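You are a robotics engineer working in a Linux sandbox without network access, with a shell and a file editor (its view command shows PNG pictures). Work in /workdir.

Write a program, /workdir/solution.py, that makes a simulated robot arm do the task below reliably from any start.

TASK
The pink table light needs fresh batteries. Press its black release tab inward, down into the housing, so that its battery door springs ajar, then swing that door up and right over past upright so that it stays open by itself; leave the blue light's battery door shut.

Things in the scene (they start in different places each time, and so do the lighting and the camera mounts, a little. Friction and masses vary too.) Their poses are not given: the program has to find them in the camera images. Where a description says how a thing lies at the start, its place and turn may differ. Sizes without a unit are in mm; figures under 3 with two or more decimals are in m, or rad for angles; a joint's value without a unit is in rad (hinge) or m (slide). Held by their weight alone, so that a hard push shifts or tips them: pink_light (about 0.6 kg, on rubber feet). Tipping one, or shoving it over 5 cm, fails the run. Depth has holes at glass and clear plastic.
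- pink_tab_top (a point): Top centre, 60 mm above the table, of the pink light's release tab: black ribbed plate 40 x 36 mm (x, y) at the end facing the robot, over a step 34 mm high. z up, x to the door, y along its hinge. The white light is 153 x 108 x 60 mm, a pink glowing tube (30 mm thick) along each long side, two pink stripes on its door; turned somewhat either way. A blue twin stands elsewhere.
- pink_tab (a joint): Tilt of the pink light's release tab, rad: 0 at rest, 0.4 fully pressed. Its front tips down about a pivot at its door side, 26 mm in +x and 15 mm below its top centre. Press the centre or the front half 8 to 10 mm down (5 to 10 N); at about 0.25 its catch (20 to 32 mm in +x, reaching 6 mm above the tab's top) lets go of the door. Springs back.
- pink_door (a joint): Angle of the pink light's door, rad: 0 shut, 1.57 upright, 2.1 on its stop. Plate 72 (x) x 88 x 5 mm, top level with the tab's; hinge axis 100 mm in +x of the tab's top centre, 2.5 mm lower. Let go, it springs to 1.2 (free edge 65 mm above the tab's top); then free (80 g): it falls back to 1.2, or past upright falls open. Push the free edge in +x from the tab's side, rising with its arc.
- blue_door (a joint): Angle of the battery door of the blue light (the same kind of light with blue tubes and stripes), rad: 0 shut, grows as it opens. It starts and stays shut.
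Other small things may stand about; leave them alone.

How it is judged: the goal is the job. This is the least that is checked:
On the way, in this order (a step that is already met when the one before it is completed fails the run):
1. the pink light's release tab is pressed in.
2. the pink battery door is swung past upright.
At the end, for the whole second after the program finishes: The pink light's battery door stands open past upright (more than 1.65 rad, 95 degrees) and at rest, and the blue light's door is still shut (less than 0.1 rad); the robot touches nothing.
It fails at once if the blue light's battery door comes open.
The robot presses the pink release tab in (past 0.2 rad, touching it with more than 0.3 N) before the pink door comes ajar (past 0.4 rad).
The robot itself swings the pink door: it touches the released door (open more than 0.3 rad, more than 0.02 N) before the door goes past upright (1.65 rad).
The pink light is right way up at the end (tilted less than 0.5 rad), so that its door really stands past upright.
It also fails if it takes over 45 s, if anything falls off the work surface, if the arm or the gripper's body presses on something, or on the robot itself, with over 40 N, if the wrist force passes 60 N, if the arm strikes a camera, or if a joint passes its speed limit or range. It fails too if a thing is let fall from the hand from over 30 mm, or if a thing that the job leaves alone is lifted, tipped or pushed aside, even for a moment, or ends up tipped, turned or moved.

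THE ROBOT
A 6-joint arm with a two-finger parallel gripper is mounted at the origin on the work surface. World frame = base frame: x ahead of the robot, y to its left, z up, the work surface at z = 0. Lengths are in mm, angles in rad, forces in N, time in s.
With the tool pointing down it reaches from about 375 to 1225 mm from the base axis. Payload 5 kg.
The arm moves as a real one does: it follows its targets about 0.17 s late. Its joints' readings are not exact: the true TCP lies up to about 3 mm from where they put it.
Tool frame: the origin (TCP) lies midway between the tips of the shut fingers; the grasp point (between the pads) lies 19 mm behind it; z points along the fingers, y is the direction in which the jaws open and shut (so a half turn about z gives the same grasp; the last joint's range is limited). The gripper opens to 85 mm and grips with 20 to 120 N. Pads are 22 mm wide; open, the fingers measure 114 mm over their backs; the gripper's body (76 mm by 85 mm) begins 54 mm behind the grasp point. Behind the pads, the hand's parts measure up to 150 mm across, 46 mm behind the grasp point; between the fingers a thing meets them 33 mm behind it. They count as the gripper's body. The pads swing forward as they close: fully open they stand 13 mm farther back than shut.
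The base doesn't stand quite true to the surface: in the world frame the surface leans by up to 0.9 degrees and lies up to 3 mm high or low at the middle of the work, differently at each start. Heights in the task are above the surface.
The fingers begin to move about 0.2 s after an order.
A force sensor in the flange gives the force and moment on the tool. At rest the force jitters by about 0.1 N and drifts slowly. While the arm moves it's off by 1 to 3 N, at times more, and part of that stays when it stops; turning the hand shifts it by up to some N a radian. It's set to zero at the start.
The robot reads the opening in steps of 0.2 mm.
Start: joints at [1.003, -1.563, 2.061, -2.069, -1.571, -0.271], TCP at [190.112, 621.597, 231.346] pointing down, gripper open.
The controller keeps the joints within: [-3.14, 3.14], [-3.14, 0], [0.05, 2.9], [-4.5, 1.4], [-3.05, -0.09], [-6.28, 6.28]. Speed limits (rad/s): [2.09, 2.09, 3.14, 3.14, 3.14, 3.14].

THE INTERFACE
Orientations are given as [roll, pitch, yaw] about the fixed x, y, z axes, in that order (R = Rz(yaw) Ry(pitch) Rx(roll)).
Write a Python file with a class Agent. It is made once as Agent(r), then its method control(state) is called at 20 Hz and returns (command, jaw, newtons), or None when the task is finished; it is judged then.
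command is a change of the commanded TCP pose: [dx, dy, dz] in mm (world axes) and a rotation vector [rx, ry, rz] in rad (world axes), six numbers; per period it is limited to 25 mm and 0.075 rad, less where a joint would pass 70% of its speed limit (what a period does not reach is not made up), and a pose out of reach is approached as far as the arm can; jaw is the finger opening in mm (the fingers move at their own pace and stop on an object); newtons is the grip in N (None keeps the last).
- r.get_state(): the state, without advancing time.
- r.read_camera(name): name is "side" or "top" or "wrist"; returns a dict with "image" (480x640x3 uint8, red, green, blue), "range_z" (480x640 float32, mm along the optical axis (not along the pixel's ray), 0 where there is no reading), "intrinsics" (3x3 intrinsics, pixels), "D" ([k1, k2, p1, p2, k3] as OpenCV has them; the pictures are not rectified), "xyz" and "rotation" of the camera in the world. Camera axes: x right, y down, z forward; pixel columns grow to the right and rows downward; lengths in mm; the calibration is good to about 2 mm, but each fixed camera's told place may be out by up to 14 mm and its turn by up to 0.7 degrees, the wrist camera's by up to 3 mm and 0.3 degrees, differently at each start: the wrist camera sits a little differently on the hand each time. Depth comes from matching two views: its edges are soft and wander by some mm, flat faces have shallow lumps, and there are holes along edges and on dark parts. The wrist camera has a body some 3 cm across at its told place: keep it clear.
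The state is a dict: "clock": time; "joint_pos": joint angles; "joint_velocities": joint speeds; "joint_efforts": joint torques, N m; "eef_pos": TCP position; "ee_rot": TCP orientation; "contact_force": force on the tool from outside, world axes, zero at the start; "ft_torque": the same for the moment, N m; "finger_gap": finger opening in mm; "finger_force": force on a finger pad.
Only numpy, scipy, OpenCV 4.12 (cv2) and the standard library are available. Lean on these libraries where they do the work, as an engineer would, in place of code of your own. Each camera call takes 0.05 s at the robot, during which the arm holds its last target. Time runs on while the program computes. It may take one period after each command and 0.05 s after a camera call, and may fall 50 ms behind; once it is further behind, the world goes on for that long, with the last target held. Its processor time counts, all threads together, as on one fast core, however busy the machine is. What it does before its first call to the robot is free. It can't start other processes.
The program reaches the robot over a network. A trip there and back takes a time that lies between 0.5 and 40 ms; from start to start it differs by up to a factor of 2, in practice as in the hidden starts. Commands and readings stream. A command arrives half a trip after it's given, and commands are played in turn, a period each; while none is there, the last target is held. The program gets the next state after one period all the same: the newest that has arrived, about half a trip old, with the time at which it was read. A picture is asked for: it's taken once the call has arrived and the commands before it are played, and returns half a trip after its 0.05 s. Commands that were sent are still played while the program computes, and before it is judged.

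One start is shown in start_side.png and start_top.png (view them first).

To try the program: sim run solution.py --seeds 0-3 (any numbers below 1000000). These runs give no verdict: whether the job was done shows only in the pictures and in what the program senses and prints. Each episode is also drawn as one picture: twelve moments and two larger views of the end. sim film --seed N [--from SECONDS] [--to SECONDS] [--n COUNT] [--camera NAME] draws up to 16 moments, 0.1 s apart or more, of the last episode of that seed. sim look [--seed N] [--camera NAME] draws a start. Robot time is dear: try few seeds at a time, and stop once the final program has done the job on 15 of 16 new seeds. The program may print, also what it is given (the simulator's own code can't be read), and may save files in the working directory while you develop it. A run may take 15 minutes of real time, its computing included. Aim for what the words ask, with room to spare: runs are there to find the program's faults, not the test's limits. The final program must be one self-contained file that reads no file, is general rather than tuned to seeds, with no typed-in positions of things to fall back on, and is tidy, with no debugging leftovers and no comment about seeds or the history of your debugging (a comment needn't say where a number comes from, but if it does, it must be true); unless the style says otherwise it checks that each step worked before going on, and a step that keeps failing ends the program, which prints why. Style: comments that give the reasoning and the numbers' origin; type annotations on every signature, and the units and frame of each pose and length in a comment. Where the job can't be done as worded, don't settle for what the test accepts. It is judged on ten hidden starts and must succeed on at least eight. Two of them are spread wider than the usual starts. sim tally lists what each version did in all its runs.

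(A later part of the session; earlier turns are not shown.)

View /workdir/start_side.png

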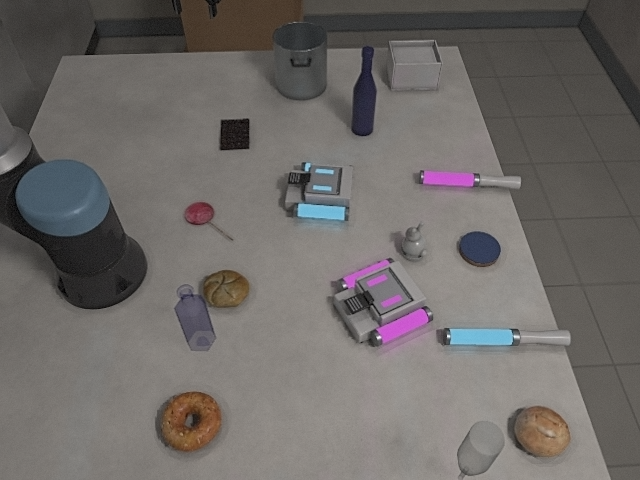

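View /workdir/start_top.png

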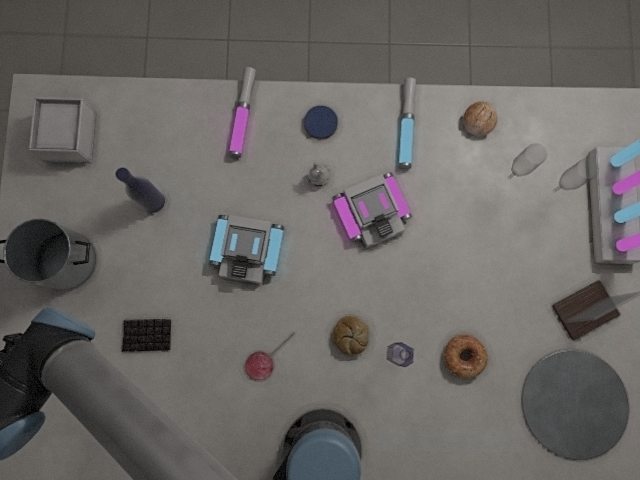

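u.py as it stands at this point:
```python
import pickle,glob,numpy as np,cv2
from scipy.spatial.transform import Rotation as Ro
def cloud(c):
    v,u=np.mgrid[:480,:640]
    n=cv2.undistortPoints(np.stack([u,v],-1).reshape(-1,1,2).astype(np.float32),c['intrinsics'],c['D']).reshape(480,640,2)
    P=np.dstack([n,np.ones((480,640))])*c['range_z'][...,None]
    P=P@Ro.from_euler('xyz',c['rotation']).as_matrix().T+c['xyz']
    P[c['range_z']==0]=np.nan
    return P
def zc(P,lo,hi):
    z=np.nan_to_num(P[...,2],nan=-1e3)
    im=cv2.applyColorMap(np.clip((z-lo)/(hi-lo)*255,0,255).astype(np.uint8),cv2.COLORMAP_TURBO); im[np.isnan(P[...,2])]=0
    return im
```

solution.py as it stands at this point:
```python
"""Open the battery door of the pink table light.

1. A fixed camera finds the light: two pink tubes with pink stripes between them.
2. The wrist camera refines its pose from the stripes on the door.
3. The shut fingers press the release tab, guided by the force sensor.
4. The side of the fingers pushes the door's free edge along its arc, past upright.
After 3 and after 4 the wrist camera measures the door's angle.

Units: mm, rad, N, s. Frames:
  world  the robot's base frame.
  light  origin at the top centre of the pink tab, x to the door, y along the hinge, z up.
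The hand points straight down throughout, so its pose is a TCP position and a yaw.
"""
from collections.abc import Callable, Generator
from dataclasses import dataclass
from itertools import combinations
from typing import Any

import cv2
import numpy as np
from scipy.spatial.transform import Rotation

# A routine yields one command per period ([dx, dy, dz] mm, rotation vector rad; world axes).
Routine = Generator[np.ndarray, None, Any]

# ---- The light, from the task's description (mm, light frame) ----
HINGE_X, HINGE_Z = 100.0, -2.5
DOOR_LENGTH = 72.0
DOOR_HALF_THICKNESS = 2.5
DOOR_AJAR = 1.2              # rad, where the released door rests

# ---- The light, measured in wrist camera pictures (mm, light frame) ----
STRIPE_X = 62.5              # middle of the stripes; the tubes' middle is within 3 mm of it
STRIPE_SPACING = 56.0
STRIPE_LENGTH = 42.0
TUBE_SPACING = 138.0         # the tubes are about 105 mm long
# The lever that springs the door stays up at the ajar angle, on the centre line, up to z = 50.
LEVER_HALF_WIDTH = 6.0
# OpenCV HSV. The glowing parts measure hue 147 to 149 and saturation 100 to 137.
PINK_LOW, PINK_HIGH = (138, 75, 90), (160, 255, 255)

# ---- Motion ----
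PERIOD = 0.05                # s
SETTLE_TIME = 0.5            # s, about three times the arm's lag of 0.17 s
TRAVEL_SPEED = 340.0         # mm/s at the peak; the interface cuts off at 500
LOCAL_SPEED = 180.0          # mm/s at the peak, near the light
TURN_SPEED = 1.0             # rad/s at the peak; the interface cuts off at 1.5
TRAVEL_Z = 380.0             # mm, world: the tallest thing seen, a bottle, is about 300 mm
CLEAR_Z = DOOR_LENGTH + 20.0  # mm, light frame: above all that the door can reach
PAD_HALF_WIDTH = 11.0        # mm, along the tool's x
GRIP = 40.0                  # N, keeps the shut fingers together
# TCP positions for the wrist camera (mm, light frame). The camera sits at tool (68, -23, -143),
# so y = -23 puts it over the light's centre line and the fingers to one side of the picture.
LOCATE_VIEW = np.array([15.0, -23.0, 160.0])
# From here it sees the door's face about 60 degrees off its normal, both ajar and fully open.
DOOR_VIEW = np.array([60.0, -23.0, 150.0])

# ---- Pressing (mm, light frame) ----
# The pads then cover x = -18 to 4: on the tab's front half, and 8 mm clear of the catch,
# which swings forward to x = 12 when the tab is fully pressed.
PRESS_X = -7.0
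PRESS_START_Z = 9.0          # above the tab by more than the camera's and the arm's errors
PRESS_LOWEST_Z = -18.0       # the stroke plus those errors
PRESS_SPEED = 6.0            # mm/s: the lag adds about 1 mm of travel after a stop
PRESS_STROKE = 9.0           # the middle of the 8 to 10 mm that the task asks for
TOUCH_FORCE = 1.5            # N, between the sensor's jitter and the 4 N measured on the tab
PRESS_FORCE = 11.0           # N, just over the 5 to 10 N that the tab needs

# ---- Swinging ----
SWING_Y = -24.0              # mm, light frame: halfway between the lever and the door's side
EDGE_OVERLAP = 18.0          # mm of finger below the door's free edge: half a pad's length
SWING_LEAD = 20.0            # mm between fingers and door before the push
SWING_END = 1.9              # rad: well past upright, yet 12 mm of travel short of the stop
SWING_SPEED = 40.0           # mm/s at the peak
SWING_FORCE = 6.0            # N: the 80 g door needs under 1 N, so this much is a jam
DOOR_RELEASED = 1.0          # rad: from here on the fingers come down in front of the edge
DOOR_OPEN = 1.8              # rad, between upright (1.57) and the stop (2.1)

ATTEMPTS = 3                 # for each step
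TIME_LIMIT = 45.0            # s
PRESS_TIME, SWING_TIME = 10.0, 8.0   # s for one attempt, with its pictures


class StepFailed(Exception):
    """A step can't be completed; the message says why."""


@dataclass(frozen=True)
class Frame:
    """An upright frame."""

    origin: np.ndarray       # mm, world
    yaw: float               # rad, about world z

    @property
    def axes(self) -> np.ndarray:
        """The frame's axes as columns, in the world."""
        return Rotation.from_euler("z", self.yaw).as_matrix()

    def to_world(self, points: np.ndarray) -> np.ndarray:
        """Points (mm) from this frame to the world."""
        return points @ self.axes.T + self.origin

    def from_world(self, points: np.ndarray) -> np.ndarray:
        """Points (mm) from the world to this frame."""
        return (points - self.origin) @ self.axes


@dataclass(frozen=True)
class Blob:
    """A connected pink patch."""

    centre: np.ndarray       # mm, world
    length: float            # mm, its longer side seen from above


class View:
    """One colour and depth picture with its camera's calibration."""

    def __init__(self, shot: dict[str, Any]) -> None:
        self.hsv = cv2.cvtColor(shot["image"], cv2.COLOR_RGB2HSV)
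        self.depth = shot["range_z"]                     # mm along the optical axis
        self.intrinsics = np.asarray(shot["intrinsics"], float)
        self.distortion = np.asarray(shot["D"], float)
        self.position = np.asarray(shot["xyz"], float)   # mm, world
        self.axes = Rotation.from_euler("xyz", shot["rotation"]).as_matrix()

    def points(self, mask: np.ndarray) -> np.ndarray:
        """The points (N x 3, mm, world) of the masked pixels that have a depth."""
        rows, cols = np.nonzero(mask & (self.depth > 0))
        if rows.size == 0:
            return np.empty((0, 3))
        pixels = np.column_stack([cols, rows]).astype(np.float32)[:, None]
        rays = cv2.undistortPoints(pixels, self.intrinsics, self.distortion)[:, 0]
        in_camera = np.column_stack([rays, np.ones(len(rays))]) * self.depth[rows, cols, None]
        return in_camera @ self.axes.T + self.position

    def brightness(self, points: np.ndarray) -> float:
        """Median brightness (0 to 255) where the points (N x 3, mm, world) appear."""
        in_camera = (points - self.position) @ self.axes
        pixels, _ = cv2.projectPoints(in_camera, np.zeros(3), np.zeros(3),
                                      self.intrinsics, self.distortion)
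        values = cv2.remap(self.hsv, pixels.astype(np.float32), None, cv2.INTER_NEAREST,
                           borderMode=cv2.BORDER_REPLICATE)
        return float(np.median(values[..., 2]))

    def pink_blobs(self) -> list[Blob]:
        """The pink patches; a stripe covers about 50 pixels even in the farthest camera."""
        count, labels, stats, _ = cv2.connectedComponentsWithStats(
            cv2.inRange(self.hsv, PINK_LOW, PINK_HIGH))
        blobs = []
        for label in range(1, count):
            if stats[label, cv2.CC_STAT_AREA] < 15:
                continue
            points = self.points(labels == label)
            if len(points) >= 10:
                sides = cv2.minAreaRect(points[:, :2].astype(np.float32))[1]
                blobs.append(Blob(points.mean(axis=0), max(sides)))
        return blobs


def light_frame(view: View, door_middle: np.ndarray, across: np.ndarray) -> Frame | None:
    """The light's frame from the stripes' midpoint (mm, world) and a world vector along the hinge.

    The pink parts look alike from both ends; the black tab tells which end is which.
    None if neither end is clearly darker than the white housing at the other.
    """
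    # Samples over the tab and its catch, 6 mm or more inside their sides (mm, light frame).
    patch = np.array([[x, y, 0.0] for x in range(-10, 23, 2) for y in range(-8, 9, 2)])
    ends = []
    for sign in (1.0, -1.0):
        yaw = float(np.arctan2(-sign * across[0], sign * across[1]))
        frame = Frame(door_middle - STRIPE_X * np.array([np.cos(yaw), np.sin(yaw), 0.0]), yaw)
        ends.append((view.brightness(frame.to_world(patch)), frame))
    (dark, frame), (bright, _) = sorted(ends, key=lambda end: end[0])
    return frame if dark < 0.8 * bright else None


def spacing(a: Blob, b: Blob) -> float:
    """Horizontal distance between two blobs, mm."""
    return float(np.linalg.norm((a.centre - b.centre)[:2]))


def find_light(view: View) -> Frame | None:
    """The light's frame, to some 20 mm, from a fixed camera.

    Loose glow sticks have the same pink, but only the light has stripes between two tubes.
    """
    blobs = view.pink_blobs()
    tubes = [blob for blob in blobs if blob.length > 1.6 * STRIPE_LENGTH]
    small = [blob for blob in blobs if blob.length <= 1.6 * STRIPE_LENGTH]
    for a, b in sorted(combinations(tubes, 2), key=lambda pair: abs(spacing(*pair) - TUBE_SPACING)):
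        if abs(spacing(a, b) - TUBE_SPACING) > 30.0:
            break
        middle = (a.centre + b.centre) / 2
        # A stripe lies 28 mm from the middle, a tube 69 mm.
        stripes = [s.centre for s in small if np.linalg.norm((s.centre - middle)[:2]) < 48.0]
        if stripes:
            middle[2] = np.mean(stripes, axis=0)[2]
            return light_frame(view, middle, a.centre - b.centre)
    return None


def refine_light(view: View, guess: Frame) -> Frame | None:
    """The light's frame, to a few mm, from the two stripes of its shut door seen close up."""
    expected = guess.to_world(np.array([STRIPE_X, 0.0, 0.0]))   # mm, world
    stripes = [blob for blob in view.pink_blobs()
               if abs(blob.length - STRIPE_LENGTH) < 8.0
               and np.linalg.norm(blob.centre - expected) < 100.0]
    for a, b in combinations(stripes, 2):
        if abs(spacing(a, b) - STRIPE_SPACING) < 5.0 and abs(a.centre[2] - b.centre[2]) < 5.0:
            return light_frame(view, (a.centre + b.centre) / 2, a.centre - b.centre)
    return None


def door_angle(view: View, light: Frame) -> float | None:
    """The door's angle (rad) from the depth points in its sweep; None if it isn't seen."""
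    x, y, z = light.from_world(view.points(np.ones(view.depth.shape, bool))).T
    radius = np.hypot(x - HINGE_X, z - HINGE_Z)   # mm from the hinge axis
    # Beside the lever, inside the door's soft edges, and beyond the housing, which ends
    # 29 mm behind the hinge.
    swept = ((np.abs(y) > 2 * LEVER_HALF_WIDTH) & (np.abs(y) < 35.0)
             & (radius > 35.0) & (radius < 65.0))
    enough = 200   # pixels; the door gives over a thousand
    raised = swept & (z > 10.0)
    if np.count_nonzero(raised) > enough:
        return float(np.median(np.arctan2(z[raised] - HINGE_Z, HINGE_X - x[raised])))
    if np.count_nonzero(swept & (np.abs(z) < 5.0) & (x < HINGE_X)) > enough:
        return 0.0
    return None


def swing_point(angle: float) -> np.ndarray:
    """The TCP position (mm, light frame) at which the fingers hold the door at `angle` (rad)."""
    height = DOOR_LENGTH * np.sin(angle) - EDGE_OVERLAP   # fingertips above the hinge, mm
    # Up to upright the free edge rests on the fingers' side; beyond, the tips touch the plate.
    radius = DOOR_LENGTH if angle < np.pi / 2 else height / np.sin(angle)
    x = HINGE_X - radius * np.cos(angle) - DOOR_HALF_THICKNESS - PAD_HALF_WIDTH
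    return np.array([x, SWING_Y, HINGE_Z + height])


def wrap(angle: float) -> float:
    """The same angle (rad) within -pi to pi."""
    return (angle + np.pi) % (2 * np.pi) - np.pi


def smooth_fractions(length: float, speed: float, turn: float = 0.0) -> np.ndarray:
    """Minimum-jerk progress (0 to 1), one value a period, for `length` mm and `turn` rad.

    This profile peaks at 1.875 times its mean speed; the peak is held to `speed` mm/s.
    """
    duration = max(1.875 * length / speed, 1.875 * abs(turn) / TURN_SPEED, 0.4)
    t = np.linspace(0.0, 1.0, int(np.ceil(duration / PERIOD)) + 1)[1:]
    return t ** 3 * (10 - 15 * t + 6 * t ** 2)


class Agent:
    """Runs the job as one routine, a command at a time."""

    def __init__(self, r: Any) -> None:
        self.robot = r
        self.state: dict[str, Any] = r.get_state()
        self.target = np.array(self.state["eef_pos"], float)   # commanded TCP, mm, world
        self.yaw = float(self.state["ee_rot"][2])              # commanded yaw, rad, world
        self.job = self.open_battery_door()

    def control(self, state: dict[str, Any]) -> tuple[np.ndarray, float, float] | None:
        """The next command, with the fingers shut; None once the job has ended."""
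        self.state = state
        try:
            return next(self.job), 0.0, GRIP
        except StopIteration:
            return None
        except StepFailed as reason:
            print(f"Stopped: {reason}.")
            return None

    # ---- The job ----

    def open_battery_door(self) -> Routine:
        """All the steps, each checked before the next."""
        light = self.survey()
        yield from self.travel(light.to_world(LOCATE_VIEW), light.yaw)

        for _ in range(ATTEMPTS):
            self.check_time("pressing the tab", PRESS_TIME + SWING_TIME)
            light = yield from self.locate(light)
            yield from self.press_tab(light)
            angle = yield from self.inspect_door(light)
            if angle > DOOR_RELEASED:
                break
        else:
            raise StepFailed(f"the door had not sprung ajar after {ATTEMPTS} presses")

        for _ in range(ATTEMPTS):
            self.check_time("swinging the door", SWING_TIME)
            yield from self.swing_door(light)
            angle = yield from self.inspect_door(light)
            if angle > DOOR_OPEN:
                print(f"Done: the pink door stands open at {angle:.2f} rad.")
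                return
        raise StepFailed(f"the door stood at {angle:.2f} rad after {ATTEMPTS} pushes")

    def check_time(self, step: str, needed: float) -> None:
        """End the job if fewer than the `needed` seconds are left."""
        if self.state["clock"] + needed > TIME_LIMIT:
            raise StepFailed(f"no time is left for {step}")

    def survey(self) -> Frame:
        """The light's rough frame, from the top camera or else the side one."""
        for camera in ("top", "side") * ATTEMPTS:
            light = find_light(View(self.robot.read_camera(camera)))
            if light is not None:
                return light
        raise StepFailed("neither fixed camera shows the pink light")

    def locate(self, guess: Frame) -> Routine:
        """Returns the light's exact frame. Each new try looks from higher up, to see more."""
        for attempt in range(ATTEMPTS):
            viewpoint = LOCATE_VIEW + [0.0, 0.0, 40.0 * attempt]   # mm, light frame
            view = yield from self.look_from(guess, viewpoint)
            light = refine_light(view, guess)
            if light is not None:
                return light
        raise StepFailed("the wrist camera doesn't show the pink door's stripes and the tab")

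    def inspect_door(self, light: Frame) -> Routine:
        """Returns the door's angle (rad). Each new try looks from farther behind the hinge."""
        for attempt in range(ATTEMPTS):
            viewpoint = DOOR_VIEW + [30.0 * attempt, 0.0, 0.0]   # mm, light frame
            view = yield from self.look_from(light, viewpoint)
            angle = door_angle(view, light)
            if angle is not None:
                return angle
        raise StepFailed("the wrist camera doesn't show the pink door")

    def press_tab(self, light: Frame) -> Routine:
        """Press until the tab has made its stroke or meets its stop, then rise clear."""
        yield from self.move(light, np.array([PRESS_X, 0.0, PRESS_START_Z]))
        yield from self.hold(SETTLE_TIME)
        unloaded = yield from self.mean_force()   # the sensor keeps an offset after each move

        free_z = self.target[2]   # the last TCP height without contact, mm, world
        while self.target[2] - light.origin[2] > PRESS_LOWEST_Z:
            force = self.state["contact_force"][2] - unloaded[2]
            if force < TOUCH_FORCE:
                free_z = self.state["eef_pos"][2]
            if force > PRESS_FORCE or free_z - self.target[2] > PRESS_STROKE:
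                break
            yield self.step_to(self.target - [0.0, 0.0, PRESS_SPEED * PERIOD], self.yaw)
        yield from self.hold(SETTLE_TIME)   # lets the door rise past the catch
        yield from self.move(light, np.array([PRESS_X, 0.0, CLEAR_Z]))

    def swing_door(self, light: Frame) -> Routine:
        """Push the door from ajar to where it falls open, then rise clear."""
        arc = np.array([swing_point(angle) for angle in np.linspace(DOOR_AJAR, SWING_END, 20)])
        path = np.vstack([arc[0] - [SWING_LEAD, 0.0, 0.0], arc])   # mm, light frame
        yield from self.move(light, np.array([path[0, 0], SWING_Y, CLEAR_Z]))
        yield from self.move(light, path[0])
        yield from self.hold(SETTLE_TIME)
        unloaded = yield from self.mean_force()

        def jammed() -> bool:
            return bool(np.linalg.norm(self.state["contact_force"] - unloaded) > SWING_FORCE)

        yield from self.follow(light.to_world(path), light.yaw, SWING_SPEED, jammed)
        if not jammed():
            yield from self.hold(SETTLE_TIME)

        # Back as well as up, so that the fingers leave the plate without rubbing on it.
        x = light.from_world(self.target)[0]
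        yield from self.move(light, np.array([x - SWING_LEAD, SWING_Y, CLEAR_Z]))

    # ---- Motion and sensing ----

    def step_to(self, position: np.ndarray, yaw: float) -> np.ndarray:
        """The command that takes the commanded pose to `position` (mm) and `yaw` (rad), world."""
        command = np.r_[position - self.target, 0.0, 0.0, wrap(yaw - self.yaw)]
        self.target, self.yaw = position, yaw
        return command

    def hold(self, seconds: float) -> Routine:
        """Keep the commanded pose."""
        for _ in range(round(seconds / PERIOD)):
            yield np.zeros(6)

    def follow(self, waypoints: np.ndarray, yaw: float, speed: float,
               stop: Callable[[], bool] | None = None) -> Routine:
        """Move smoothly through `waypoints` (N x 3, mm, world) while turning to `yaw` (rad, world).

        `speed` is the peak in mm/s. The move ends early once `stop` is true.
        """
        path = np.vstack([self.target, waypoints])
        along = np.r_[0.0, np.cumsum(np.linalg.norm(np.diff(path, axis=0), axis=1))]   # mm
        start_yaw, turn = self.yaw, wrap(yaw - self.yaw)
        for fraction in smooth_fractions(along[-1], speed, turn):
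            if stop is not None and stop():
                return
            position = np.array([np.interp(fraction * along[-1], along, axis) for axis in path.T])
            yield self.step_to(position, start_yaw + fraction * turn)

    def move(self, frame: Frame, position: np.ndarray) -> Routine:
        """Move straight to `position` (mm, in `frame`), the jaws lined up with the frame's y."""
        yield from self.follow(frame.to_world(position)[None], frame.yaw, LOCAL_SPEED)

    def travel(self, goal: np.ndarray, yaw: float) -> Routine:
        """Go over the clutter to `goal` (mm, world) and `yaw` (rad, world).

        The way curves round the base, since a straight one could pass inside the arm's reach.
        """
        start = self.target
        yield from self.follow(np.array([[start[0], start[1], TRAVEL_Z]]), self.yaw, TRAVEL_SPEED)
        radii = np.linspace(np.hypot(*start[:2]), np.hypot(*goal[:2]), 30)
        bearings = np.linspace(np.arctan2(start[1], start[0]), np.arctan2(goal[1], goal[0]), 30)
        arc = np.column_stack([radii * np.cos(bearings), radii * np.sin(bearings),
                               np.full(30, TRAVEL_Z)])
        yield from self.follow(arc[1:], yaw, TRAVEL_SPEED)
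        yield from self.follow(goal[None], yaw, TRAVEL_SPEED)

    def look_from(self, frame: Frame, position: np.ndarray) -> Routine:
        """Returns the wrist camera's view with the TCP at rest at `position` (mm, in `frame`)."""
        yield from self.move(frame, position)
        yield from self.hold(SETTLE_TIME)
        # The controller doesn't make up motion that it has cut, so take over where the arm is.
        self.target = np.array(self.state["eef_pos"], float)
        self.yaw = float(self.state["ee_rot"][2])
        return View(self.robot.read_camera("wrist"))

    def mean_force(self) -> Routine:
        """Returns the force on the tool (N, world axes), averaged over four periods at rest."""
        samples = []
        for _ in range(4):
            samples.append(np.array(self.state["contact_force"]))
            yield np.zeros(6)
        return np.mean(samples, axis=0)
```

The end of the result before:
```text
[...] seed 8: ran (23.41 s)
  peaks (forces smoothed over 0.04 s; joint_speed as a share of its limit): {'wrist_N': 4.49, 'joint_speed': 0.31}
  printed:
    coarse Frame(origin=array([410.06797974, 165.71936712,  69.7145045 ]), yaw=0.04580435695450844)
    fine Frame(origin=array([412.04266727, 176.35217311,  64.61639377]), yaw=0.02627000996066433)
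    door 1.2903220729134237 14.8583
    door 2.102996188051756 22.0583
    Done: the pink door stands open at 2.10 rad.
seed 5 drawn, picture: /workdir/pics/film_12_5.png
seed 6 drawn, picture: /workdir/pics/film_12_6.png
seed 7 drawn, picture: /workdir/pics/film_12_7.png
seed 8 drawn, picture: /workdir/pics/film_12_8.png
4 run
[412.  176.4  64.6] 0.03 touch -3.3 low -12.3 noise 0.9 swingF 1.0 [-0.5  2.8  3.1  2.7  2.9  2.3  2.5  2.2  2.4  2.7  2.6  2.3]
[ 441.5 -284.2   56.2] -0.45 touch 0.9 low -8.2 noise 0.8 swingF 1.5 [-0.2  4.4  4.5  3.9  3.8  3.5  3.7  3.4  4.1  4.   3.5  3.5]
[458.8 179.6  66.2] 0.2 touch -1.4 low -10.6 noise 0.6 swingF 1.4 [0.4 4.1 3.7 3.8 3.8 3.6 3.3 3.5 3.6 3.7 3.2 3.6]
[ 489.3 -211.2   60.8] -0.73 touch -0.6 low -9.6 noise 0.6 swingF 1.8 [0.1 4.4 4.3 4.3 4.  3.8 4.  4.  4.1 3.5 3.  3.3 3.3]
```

```bash
cd /workdir; python3 - <<'E'
s=open('solution.py').read()
def rep(a,b):
    global s
    assert s.count(a)==1,a
    s=s.replace(a,b)
rep('''        unloaded = yield from self.mean_force()   # the sensor keeps an offset after each move
''','''        unloaded = (yield from self.mean_force())[2]   # N: the sensor keeps an offset after a move
''')
rep('''[2] - unloaded[2]
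            if force < TOUCH_FORCE:
                free_z = self.state["eef_pos"][2]
''','''[2] - unloaded
            z = self.state["eef_pos"][2]   # mm, world
            if force < TOUCH_FORCE and free_z - z < TOUCH_TRAVEL:
                free_z = z
                unloaded += 0.1 * force    # follows slow drift, but not the tab's sudden preload
''')
rep('''TOUCH_FORCE = 1.5            # N, between the sensor's jitter and the 4 N measured on the tab
''','''TOUCH_FORCE = 1.5            # N, between the sensor's noise and the 3 to 4 N measured on the tab
TOUCH_TRAVEL = 1.5           # a force that lasts this far is contact, even if it dips later
''')
open('solution.py','w').write(s)
E
cat > off.py <<'E'
from u import *
import solution as S,time
ob=S.View.brightness;B=[]
def b(s,p): v=ob(s,p);B.append(v);return v
S.View.brightness=b
for f in sorted(glob.glob('d/r_*')):
    sh,log,_=pickle.load(open(f,'rb'));B.clear();t=time.time()
    g=S.find_light(S.View(sh[0][1]));t=time.time()-t;l=S.refine_light(S.View(sh[1][1]),g)
    print(B,round(t,3),[round(x.length,1) for x in S.View(sh[1][1]).pink_blobs()],sorted(round(x.length) for x in S.View(sh[0][1]).pink_blobs()),S.door_angle(S.View(sh[1][1]),l))
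for f in sorted(glob.glob('d/start*')):
    D=pickle.load(open(f,'rb'))
    for n in('top','side'): B.clear();print(n,S.find_light(S.View(D[n])),B)
E
python3 off.py; rm pics/look_*; for s in $(seq 100 123); do sim look --seed $s --camera top >/dev/null; done; python3 -c "
from u import *
import solution as S
o=[]
for f in sorted(glob.glob('pics/look_*')):
    im=cv2.imread(f);h=cv2.cvtColor(im,cv2.COLOR_BGR2HSV);m=cv2.inRange(h,S.PINK_LOW,S.PINK_HIGH)
    n,l,st,_=cv2.connectedComponentsWithStats(m);print(sorted(st[1:,4][st[1:,4]>=15].tolist()),np.median(h[m>0],0))
    o.append(cv2.resize(im[70:370,120:560],(330,225)))
cv2.imwrite('m.png',np.vstack([np.hstack(o[i:i+4]) for i in range(0,24,4)]))"
```

View /workdir/m.png

```text
[135.0, 40.0, 63.0, 158.0] 0.008 [112.5, 111.0, 44.1, 43.7] [39, 41, 58, 94, 114, 114, 133] 0.0
[33.0, 125.0, 36.0, 134.0] 0.007 [109.3, 109.4, 43.0, 42.5] [38, 41, 53, 83, 112, 114, 127] 0.0
[36.0, 127.0, 149.0, 43.0] 0.006 [112.5, 111.2, 43.1, 43.3] [40, 41, 53, 66, 113, 116, 132] 0.0
[118.0, 51.0, 41.0, 146.0] 0.007 [110.6, 113.1, 43.3, 44.0] [39, 40, 46, 94, 112, 116, 133] 0.0
[43.0, 140.0, 44.0, 139.0] 0.008 [110.9, 112.7, 43.3, 42.7] [39, 40, 40, 43, 113, 114, 134] 0.0
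top Frame(origin=array([569.60090286, 266.1699414 ,  77.477248  ]), yaw=-0.4327848696435721) [48.0, 133.0]
side None []
top Frame(origin=array([ 507.52886787, -178.55225242,   49.51169081]), yaw=0.6113263128189674) [135.0, 40.0]
side Frame(origin=array([ 517.19318952, -213.91627464,   53.67848192]), yaw=0.6678857301252841) [45.0, 141.0]
[96, 96, 309, 401, 487, 646, 707] [149. 114. 192.]
[68, 72, 154, 246, 394, 628, 643] [150. 116. 170.]
[82, 84, 256, 393, 556, 561, 669] [149. 113. 198.]
[107, 111, 425, 510, 565, 597, 740] [150. 111. 200.]
[83, 84, 134, 207, 411, 602, 670] [149. 116. 172.]
[83, 85, 379, 471, 479, 668, 717] [148.  116.5 197. ]
[86, 88, 127, 225, 472, 619, 669] [148. 118. 175.]
[90, 91, 340, 448, 530, 596, 703] [147. 115. 201.]
[87, 87, 285, 371, 400, 670, 740] [147.  120.  188.5]
[93, 101, 163, 289, 523, 573, 666] [148. 109. 214.]
[87, 89, 166, 237, 540, 569, 602] [148. 116. 170.]
[89, 92, 214, 335, 481, 576, 622] [148. 116. 174.]
[89, 95, 246, 385, 528, 680, 683] [146. 111. 218.]
[91, 92, 204, 298, 561, 583, 660] [148. 115. 190.]
[86, 87, 127, 251, 568, 616, 716] [150. 112. 194.]
[51, 84, 87, 148, 495, 586, 677] [148. 111. 192.]
[80, 83, 375, 489, 555, 565, 685] [150. 113. 200.]
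[67, 70, 353, 476, 484, 489, 580] [148. 113. 177.]
[66, 66, 305, 370, 434, 596, 627] [148. 111. 174.]
[74, 80, 409, 483, 490, 592, 635] [148. 116. 202.]
[80, 86, 407, 419, 483, 672, 715] [149. 106. 218.]
[77, 79, 84, 171, 451, 676, 722] [149. 113. 206.]
[87, 92, 393, 411, 528, 570, 627] [148. 114. 183.]
[108, 108, 339, 460, 532, 642, 703] [147. 112. 224.]
```

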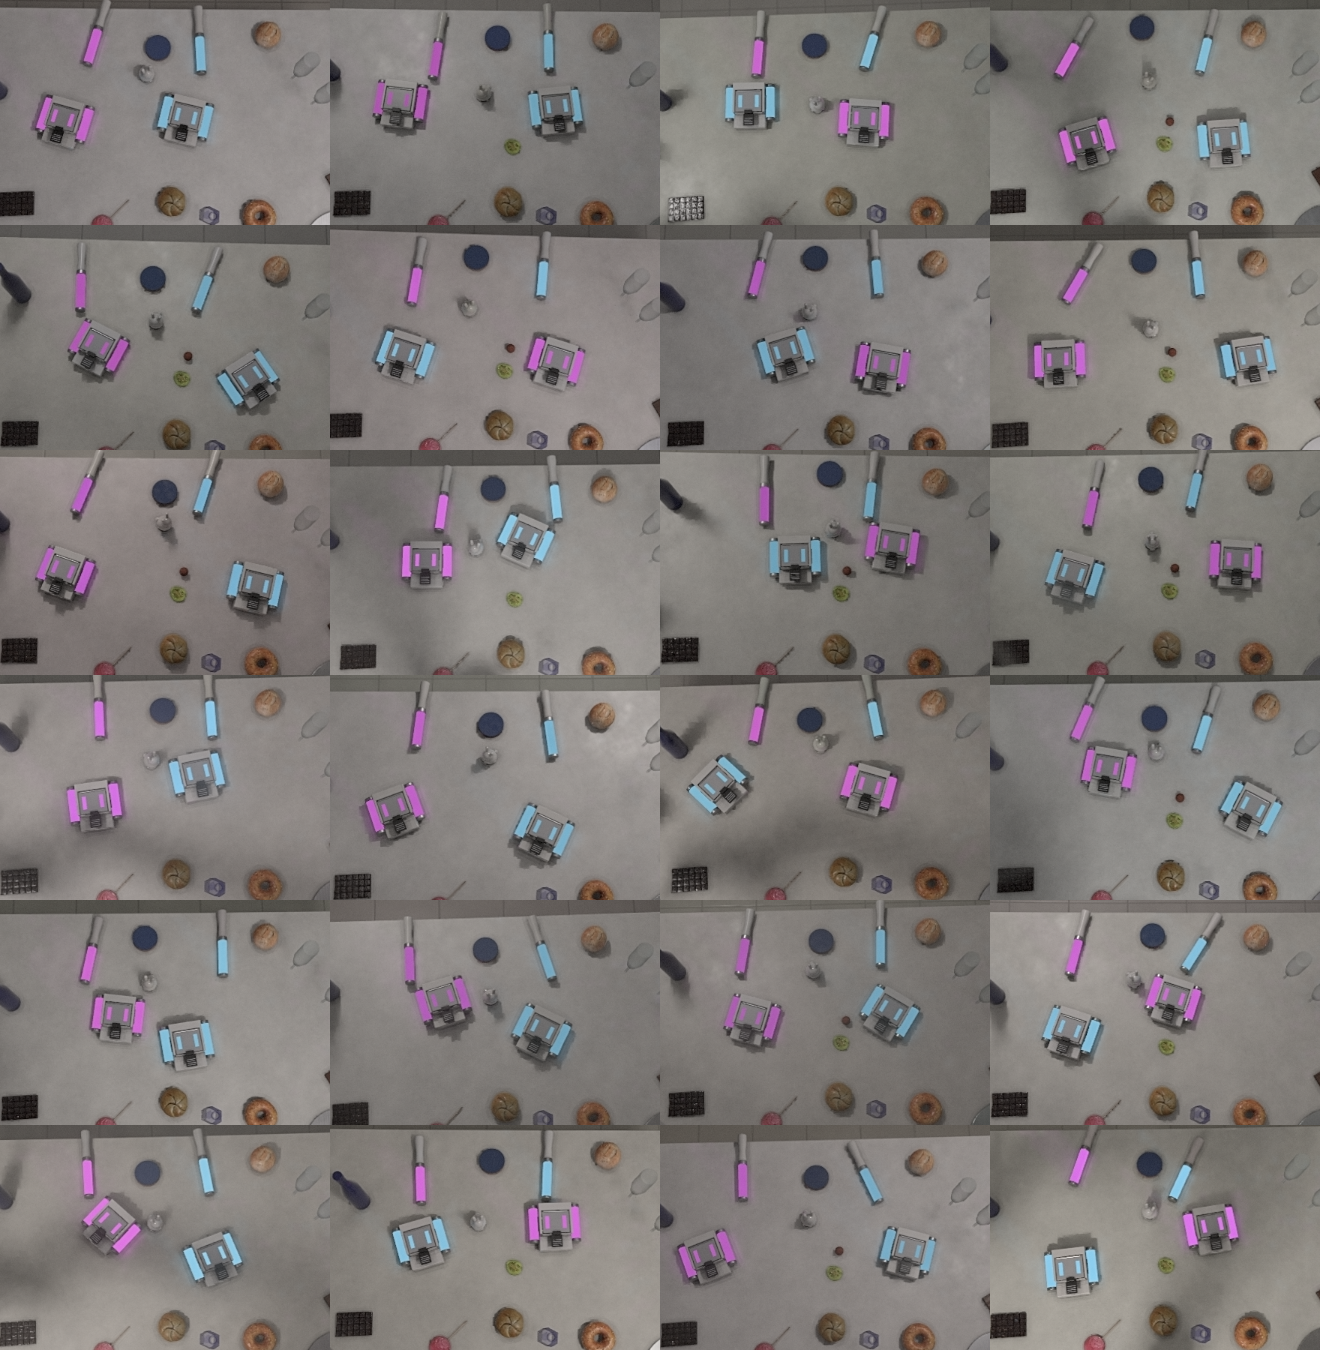

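```bash
cd /workdir; python3 - <<'E'
s=open('solution.py').read()
def rep(a,b):
    global s
    assert s.count(a)==1,a
    s=s.replace(a,b)
rep("across: np.ndarray) -> Frame | None:","across: np.ndarray) -> Frame:")
rep('''    None if neither end is clearly darker than the white housing at the other.
''','''    If glare leaves neither end clearly darker, the tab is at the end that faces the robot.
''')
rep('''    (dark, frame), (bright, _) = sorted(ends, key=lambda end: end[0])
    return frame if dark < 0.8 * bright else None
''','''    (dark, darker), (bright, brighter) = sorted(ends, key=lambda end: end[0])
    if dark < 0.6 * bright:   # the tab measures 0.25 to 0.45 of the housing's brightness
        return darker
    return min(darker, brighter, key=lambda frame: np.hypot(*frame.origin[:2]))
''')
rep("the pink door's stripes and the tab","the pink door's stripes")
rep("to some 20 mm","to some 25 mm")
rep("a stripe covers about 50 pixels even","a stripe covers about 40 pixels or more")
rep("or more in the farthest camera","or more in the fixed cameras")
open('solution.py','w').write(s)
E
python3 off.py | tail -4; sim run solution.py --seeds 200-207
```

```text
top Frame(origin=array([569.60090286, 266.1699414 ,  77.477248  ]), yaw=-0.4327848696435721) [48.0, 133.0]
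side None []
top Frame(origin=array([ 507.52886787, -178.55225242,   49.51169081]), yaw=0.6113263128189674) [135.0, 40.0]
side Frame(origin=array([ 517.19318952, -213.91627464,   53.67848192]), yaw=0.6678857301252841) [45.0, 141.0]
seed 200: ran (22.77 s)
  peaks (forces smoothed over 0.04 s; joint_speed as a share of its limit): {'wrist_N': 5.07, 'joint_speed': 0.27}
  printed:
    Done: the pink door stands open at 2.08 rad.
seed 201: ran (23.32 s)
  peaks (forces smoothed over 0.04 s; joint_speed as a share of its limit): {'wrist_N': 5.6, 'joint_speed': 0.26}
  printed:
    Done: the pink door stands open at 2.08 rad.
seed 202: ran (23.66 s)
  peaks (forces smoothed over 0.04 s; joint_speed as a share of its limit): {'wrist_N': 5.02, 'joint_speed': 0.26}
  printed:
    Done: the pink door stands open at 2.09 rad.
seed 203: ran (23.11 s)
  peaks (forces smoothed over 0.04 s; joint_speed as a share of its limit): {'wrist_N': 5.14, 'joint_speed': 0.26}
  printed:
    Done: the pink door stands open at 2.08 rad.
seed 204: ran (21.97 s)
  peaks (forces smoothed over 0.04 s; joint_speed as a share of its limit): {'wrist_N': 6.01, 'joint_speed': 0.26}
  printed:
    Done: the pink door stands open at 2.10 rad.
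seed 205: ran (23.76 s)
  peaks (forces smoothed over 0.04 s; joint_speed as a share of its limit): {'wrist_N': 7.41, 'joint_speed': 0.25}
  printed:
    Done: the pink door stands open at 2.10 rad.
seed 206: ran (22.61 s)
  peaks (forces smoothed over 0.04 s; joint_speed as a share of its limit): {'wrist_N': 6.31, 'joint_speed': 0.28}
  printed:
    Done: the pink door stands open at 2.08 rad.
seed 207: ran (22.46 s)
  peaks (forces smoothed over 0.04 s; joint_speed as a share of its limit): {'wrist_N': 6.06, 'joint_speed': 0.3}
  printed:
    Done: the pink door stands open at 2.12 rad.
seed 200 drawn, picture: /workdir/pics/film_20_200.png
seed 201 drawn, picture: /workdir/pics/film_20_201.png
seed 202 drawn, picture: /workdir/pics/film_20_202.png
seed 203 drawn, picture: /workdir/pics/film_20_203.png
seed 204 drawn, picture: /workdir/pics/film_20_204.png
seed 205 drawn, picture: /workdir/pics/film_20_205.png
seed 206 drawn, picture: /workdir/pics/film_20_206.png
seed 207 drawn, picture: /workdir/pics/film_20_207.png
8 run
```

```bash
cd /workdir; sim run solution.py --seeds 208-215 | grep -v drawn; python3 -c "
import cv2,glob,numpy as np
F=sorted(glob.glob('pics/film_*_2[01][0-9].png'),key=lambda f:f[-7:]);print(len(F))
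for k in (0,1):
  o=[]
  for f in F[8*k:8*k+8]:
    im=cv2.imread(f);o.append(np.hstack([im[:225,:300],im[450:675,900:],cv2.resize(im[675:,:600],(300,225))]))
  cv2.imwrite(f'm{k}.png',np.vstack([np.hstack(o[i:i+2]) for i in range(0,8,2)]))
"; sim tally
```

View /workdir/m0.png

View /workdir/m1.png

```text
seed 208: ran (22.86 s)
  peaks (forces smoothed over 0.04 s; joint_speed as a share of its limit): {'wrist_N': 6.77, 'joint_speed': 0.27}
  printed:
    Done: the pink door stands open at 2.10 rad.
seed 209: ran (25.41 s)
  peaks (forces smoothed over 0.04 s; joint_speed as a share of its limit): {'wrist_N': 6.1, 'joint_speed': 0.29}
  printed:
    Done: the pink door stands open at 2.10 rad.
seed 210: ran (26.56 s)
  peaks (forces smoothed over 0.04 s; joint_speed as a share of its limit): {'wrist_N': 5.84, 'joint_speed': 0.28}
  printed:
    Done: the pink door stands open at 2.10 rad.
seed 211: ran (23.16 s)
  peaks (forces smoothed over 0.04 s; joint_speed as a share of its limit): {'wrist_N': 4.86, 'joint_speed': 0.28}
  printed:
    Done: the pink door stands open at 2.10 rad.
seed 212: ran (26.81 s)
  peaks (forces smoothed over 0.04 s; joint_speed as a share of its limit): {'wrist_N': 4.24, 'joint_speed': 0.26}
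  printed:
    Done: the pink door stands open at 2.06 rad.
seed 213: ran (25.52 s)
  peaks (forces smoothed over 0.04 s; joint_speed as a share of its limit): {'wrist_N': 4.81, 'joint_speed': 0.28}
  printed:
    Done: the pink door stands open at 2.08 rad.
seed 214: ran (22.87 s)
  peaks (forces smoothed over 0.04 s; joint_speed as a share of its limit): {'wrist_N': 4.86, 'joint_speed': 0.26}
  printed:
    Done: the pink door stands open at 2.08 rad.
seed 215: ran (23.31 s)
  peaks (forces smoothed over 0.04 s; joint_speed as a share of its limit): {'wrist_N': 4.49, 'joint_speed': 0.29}
  printed:
    Done: the pink door stands open at 2.12 rad.
8 run
16
version 1, probe.py: 2 runs, on seeds 1-2; peak wrist force 0 N, highest fall 0 mm, largest shift of a thing to be left alone 0 mm
version 2, probe.py: 1 runs, on seeds 1; peak wrist force 1 N, highest fall 0 mm, largest shift of a thing to be left alone 0 mm
version 3, dev.py: 1 runs, on seeds 1; peak wrist force 6 N, highest fall 0 mm, largest shift of a thing to be left alone 0 mm
version 4, dev.py: 4 runs, on seeds 2-5; peak wrist force 7 N, highest fall 0 mm, largest shift of a thing to be left alone 0 mm
version 5, dev.py: 4 runs, on seeds 5-8; peak wrist force 7 N, highest fall 0 mm, largest shift of a thing to be left alone 0 mm
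version 6, solution.py as it stands: 16 runs, on seeds 200-215; peak wrist force 7 N, highest fall 0 mm, largest shift of a thing to be left alone 0 mm
```

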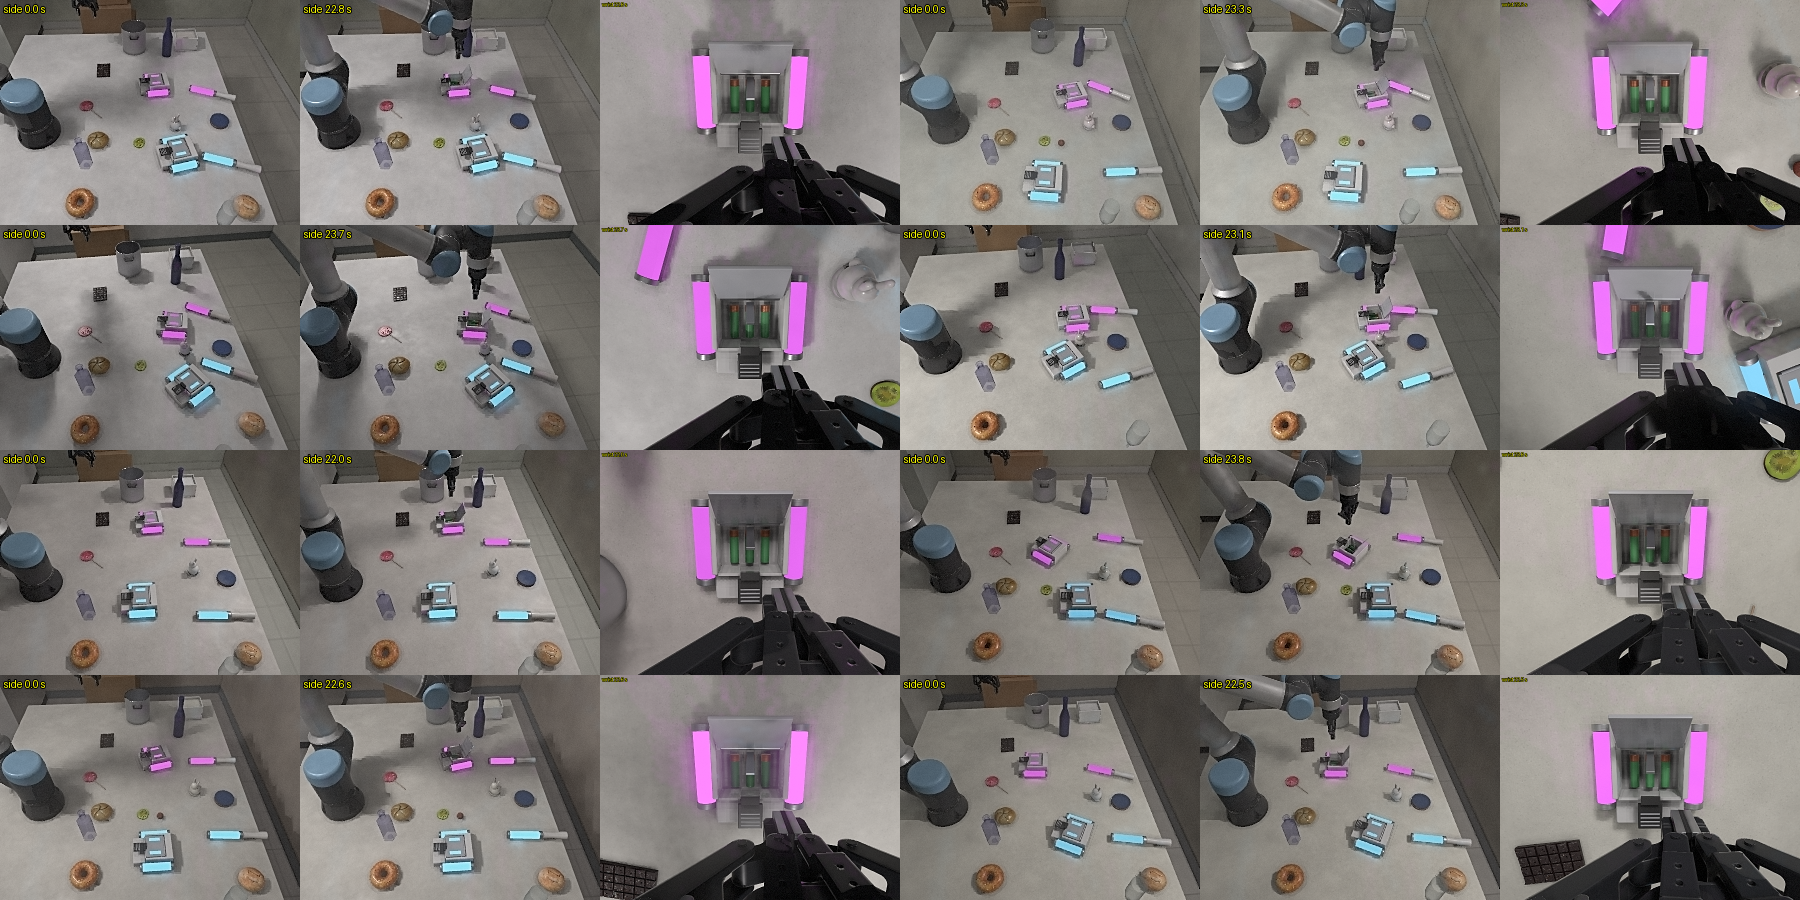

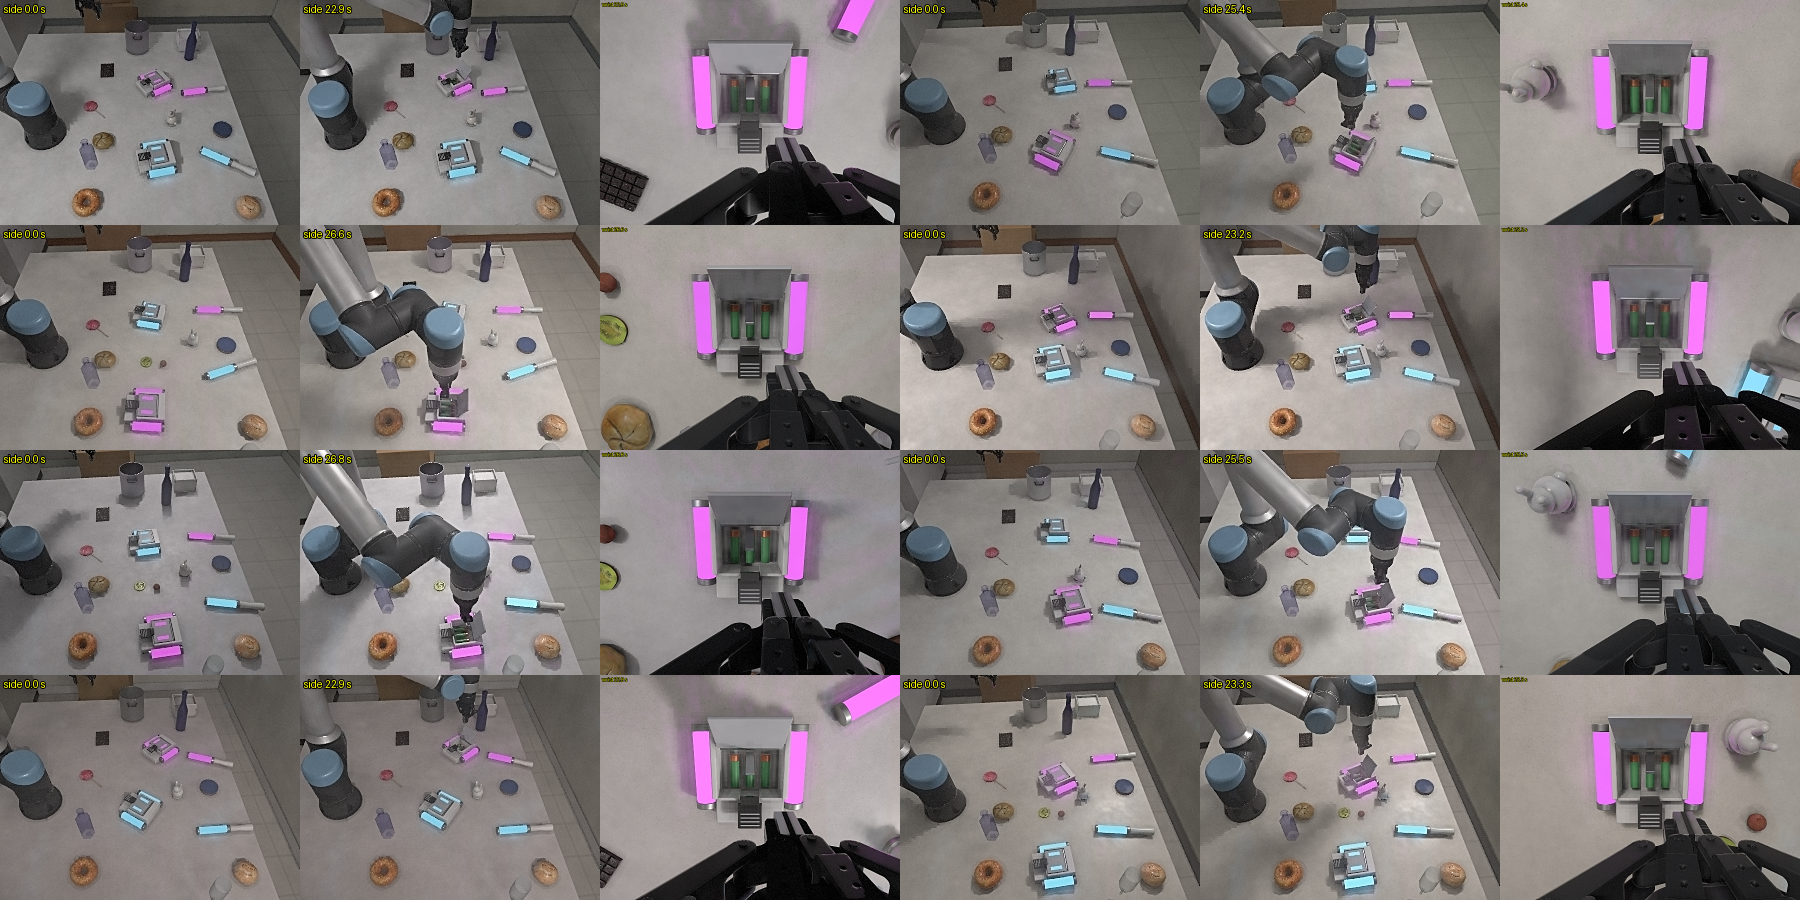

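```bash
cd /workdir; python3 -c "
import cv2,glob,numpy as np
o=[cv2.imread(glob.glob(f'pics/film_*_{s}.png')[0])[675:,600:] for s in (209,210,212,213)]
cv2.imwrite('m.png',np.vstack([np.hstack(o[:2]),np.hstack(o[2:])]))"; sed -n 20,85p solution.py; grep -n "pixels" solution.py; sed -n '/def press_tab/,/Motion and sensing/p' solution.py
```

View /workdir/m.png

```text
import numpy as np
from scipy.spatial.transform import Rotation

# A routine yields one command per period ([dx, dy, dz] mm, rotation vector rad; world axes).
Routine = Generator[np.ndarray, None, Any]

# ---- The light, from the task's description (mm, light frame) ----
HINGE_X, HINGE_Z = 100.0, -2.5
DOOR_LENGTH = 72.0
DOOR_HALF_THICKNESS = 2.5
DOOR_AJAR = 1.2              # rad, where the released door rests

# ---- The light, measured in wrist camera pictures (mm, light frame) ----
STRIPE_X = 62.5              # middle of the stripes; the tubes' middle is within 3 mm of it
STRIPE_SPACING = 56.0
STRIPE_LENGTH = 42.0
TUBE_SPACING = 138.0         # the tubes are about 105 mm long
# The lever that springs the door stays up at the ajar angle, on the centre line, up to z = 50.
LEVER_HALF_WIDTH = 6.0
# OpenCV HSV. The glowing parts measure hue 147 to 149 and saturation 100 to 137.
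PINK_LOW, PINK_HIGH = (138, 75, 90), (160, 255, 255)

# ---- Motion ----
PERIOD = 0.05                # s
SETTLE_TIME = 0.5            # s, about three times the arm's lag of 0.17 s
TRAVEL_SPEED = 340.0         # mm/s at the peak; the interface cuts off at 500
LOCAL_SPEED = 180.0          # mm/s at the peak, near the light
TURN_SPEED = 1.0             # rad/s at the peak; the interface cuts off at 1.5
TRAVEL_Z = 380.0             # mm, world: the tallest thing seen, a bottle, is about 300 mm
CLEAR_Z = DOOR_LENGTH + 20.0  # mm, light frame: above all that the door can reach
PAD_HALF_WIDTH = 11.0        # mm, along the tool's x
GRIP = 40.0                  # N, keeps the shut fingers together
# TCP positions for the wrist camera (mm, light frame). The camera sits at tool (68, -23, -143),
# so y = -23 puts it over the light's centre line and the fingers to one side of the picture.
LOCATE_VIEW = np.array([15.0, -23.0, 160.0])
# From here it sees the door's face about 60 degrees off its normal, both ajar and fully open.
DOOR_VIEW = np.array([60.0, -23.0, 150.0])

# ---- Pressing (mm, light frame) ----
# The pads then cover x = -18 to 4: on the tab's front half, and 8 mm clear of the catch,
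# which swings forward to x = 12 when the tab is fully pressed.
PRESS_X = -7.0
PRESS_START_Z = 9.0          # above the tab by more than the camera's and the arm's errors
PRESS_LOWEST_Z = -18.0       # the stroke plus those errors
PRESS_SPEED = 6.0            # mm/s: the lag adds about 1 mm of travel after a stop
PRESS_STROKE = 9.0           # the middle of the 8 to 10 mm that the task asks for
TOUCH_FORCE = 1.5            # N, between the sensor's noise and the 3 to 4 N measured on the tab
TOUCH_TRAVEL = 1.5           # a force that lasts this far is contact, even if it dips later
PRESS_FORCE = 11.0           # N, just over the 5 to 10 N that the tab needs

# ---- Swinging ----
SWING_Y = -24.0              # mm, light frame: halfway between the lever and the door's side
EDGE_OVERLAP = 18.0          # mm of finger below the door's free edge: half a pad's length
SWING_LEAD = 20.0            # mm between fingers and door before the push
SWING_END = 1.9              # rad: well past upright, yet 12 mm of travel short of the stop
SWING_SPEED = 40.0           # mm/s at the peak
SWING_FORCE = 6.0            # N: the 80 g door needs under 1 N, so this much is a jam
DOOR_RELEASED = 1.0          # rad: from here on the fingers come down in front of the edge
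DOOR_OPEN = 1.8              # rad, between upright (1.57) and the stop (2.1)

ATTEMPTS = 3                 # for each step
TIME_LIMIT = 45.0            # s
PRESS_TIME, SWING_TIME = 10.0, 8.0   # s for one attempt, with its pictures


class StepFailed(Exception):
130:        """The points (N x 3, mm, world) of the masked pixels that have a depth."""
134:        pixels = np.column_stack([cols, rows]).astype(np.float32)[:, None]
135:        rays = cv2.undistortPoints(pixels, self.intrinsics, self.distortion)[:, 0]
142:        pixels, _ = cv2.projectPoints(in_camera, np.zeros(3), np.zeros(3),
144:        values = cv2.remap(self.hsv, pixels.astype(np.float32), None, cv2.INTER_NEAREST,
149:        """The pink patches; a stripe covers about 40 pixels or more in the fixed cameras."""
227:    enough = 200   # pixels; the door gives over a thousand
    def press_tab(self, light: Frame) -> Routine:
        """Press until the tab has made its stroke or meets its stop, then rise clear."""
        yield from self.move(light, np.array([PRESS_X, 0.0, PRESS_START_Z]))
        yield from self.hold(SETTLE_TIME)
        unloaded = (yield from self.mean_force())[2]   # N: the sensor keeps an offset after a move

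        free_z = self.target[2]   # the last TCP height without contact, mm, world
        while self.target[2] - light.origin[2] > PRESS_LOWEST_Z:
            force = self.state["contact_force"][2] - unloaded
            z = self.state["eef_pos"][2]   # mm, world
            if force < TOUCH_FORCE and free_z - z < TOUCH_TRAVEL:
                free_z = z
                unloaded += 0.1 * force    # follows slow drift, but not the tab's sudden preload
            if force > PRESS_FORCE or free_z - self.target[2] > PRESS_STROKE:
                break
            yield self.step_to(self.target - [0.0, 0.0, PRESS_SPEED * PERIOD], self.yaw)
        yield from self.hold(SETTLE_TIME)   # lets the door rise past the catch
        yield from self.move(light, np.array([PRESS_X, 0.0, CLEAR_Z]))

    def swing_door(self, light: Frame) -> Routine:
        """Push the door from ajar to where it falls open, then rise clear."""
        arc = np.array([swing_point(angle) for angle in np.linspace(DOOR_AJAR, SWING_END, 20)])
        path = np.vstack([arc[0] - [SWING_LEAD, 0.0, 0.0], arc])   # mm, light frame
        yield from self.move(light, np.array([path[0, 0], SWING_Y, CLEAR_Z]))
        yield from self.move(light, path[0])
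        yield from self.hold(SETTLE_TIME)
        unloaded = yield from self.mean_force()

        def jammed() -> bool:
            return bool(np.linalg.norm(self.state["contact_force"] - unloaded) > SWING_FORCE)

        yield from self.follow(light.to_world(path), light.yaw, SWING_SPEED, jammed)
        if not jammed():
            yield from self.hold(SETTLE_TIME)

        # Back as well as up, so that the fingers leave the plate without rubbing on it.
        x = light.from_world(self.target)[0]
        yield from self.move(light, np.array([x - SWING_LEAD, SWING_Y, CLEAR_Z]))

    # ---- Motion and sensing ----
```

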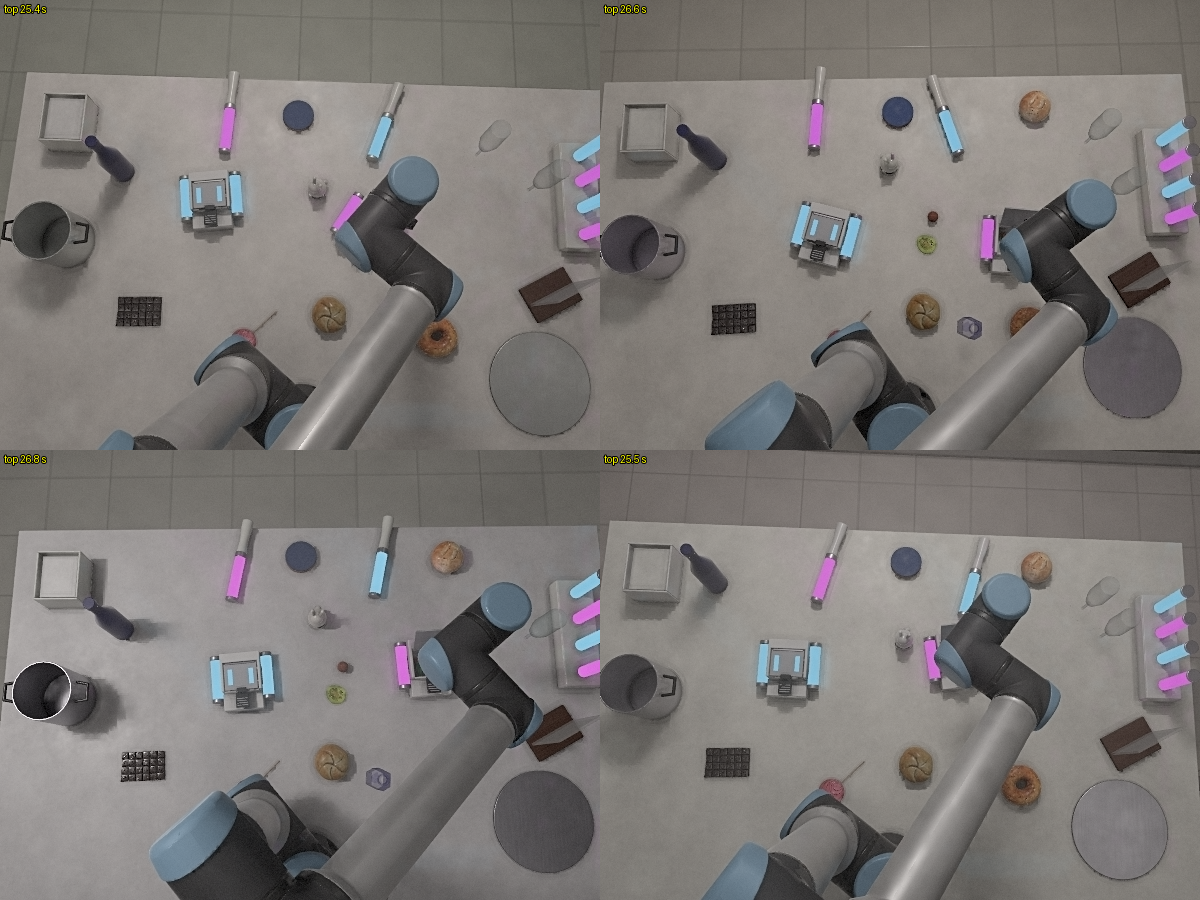

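```bash
cd /workdir; cp solution.py /tmp/tested.py
sed -i 's/measure hue 147 to 149 and saturation 100 to 137\./measure hue 146 to 150 and saturation about 100 to 140./; s/between the sensor.s noise and the 3 to 4 N measured on the tab/between the sensor noise and the 2 to 5 N measured on the tab/' solution.py
python3 -c "
import ast;print(ast.dump(ast.parse(open('solution.py').read()))==ast.dump(ast.parse(open('/tmp/tested.py').read())))"; diff /tmp/tested.py solution.py; rm -rf d probe.py dev.py tail.py show.py summ.py off.py meas.py u.py m*.png __pycache__; ls
```

```text
True
39c39
< # OpenCV HSV. The glowing parts measure hue 147 to 149 and saturation 100 to 137.
---
> # OpenCV HSV. The glowing parts measure hue 146 to 150 and saturation about 100 to 140.
66c66
< TOUCH_FORCE = 1.5            # N, between the sensor's noise and the 3 to 4 N measured on the tab
---
> TOUCH_FORCE = 1.5            # N, between the sensor noise and the 2 to 5 N measured on the tab
pics
solution.py
start_side.png
start_top.png
```

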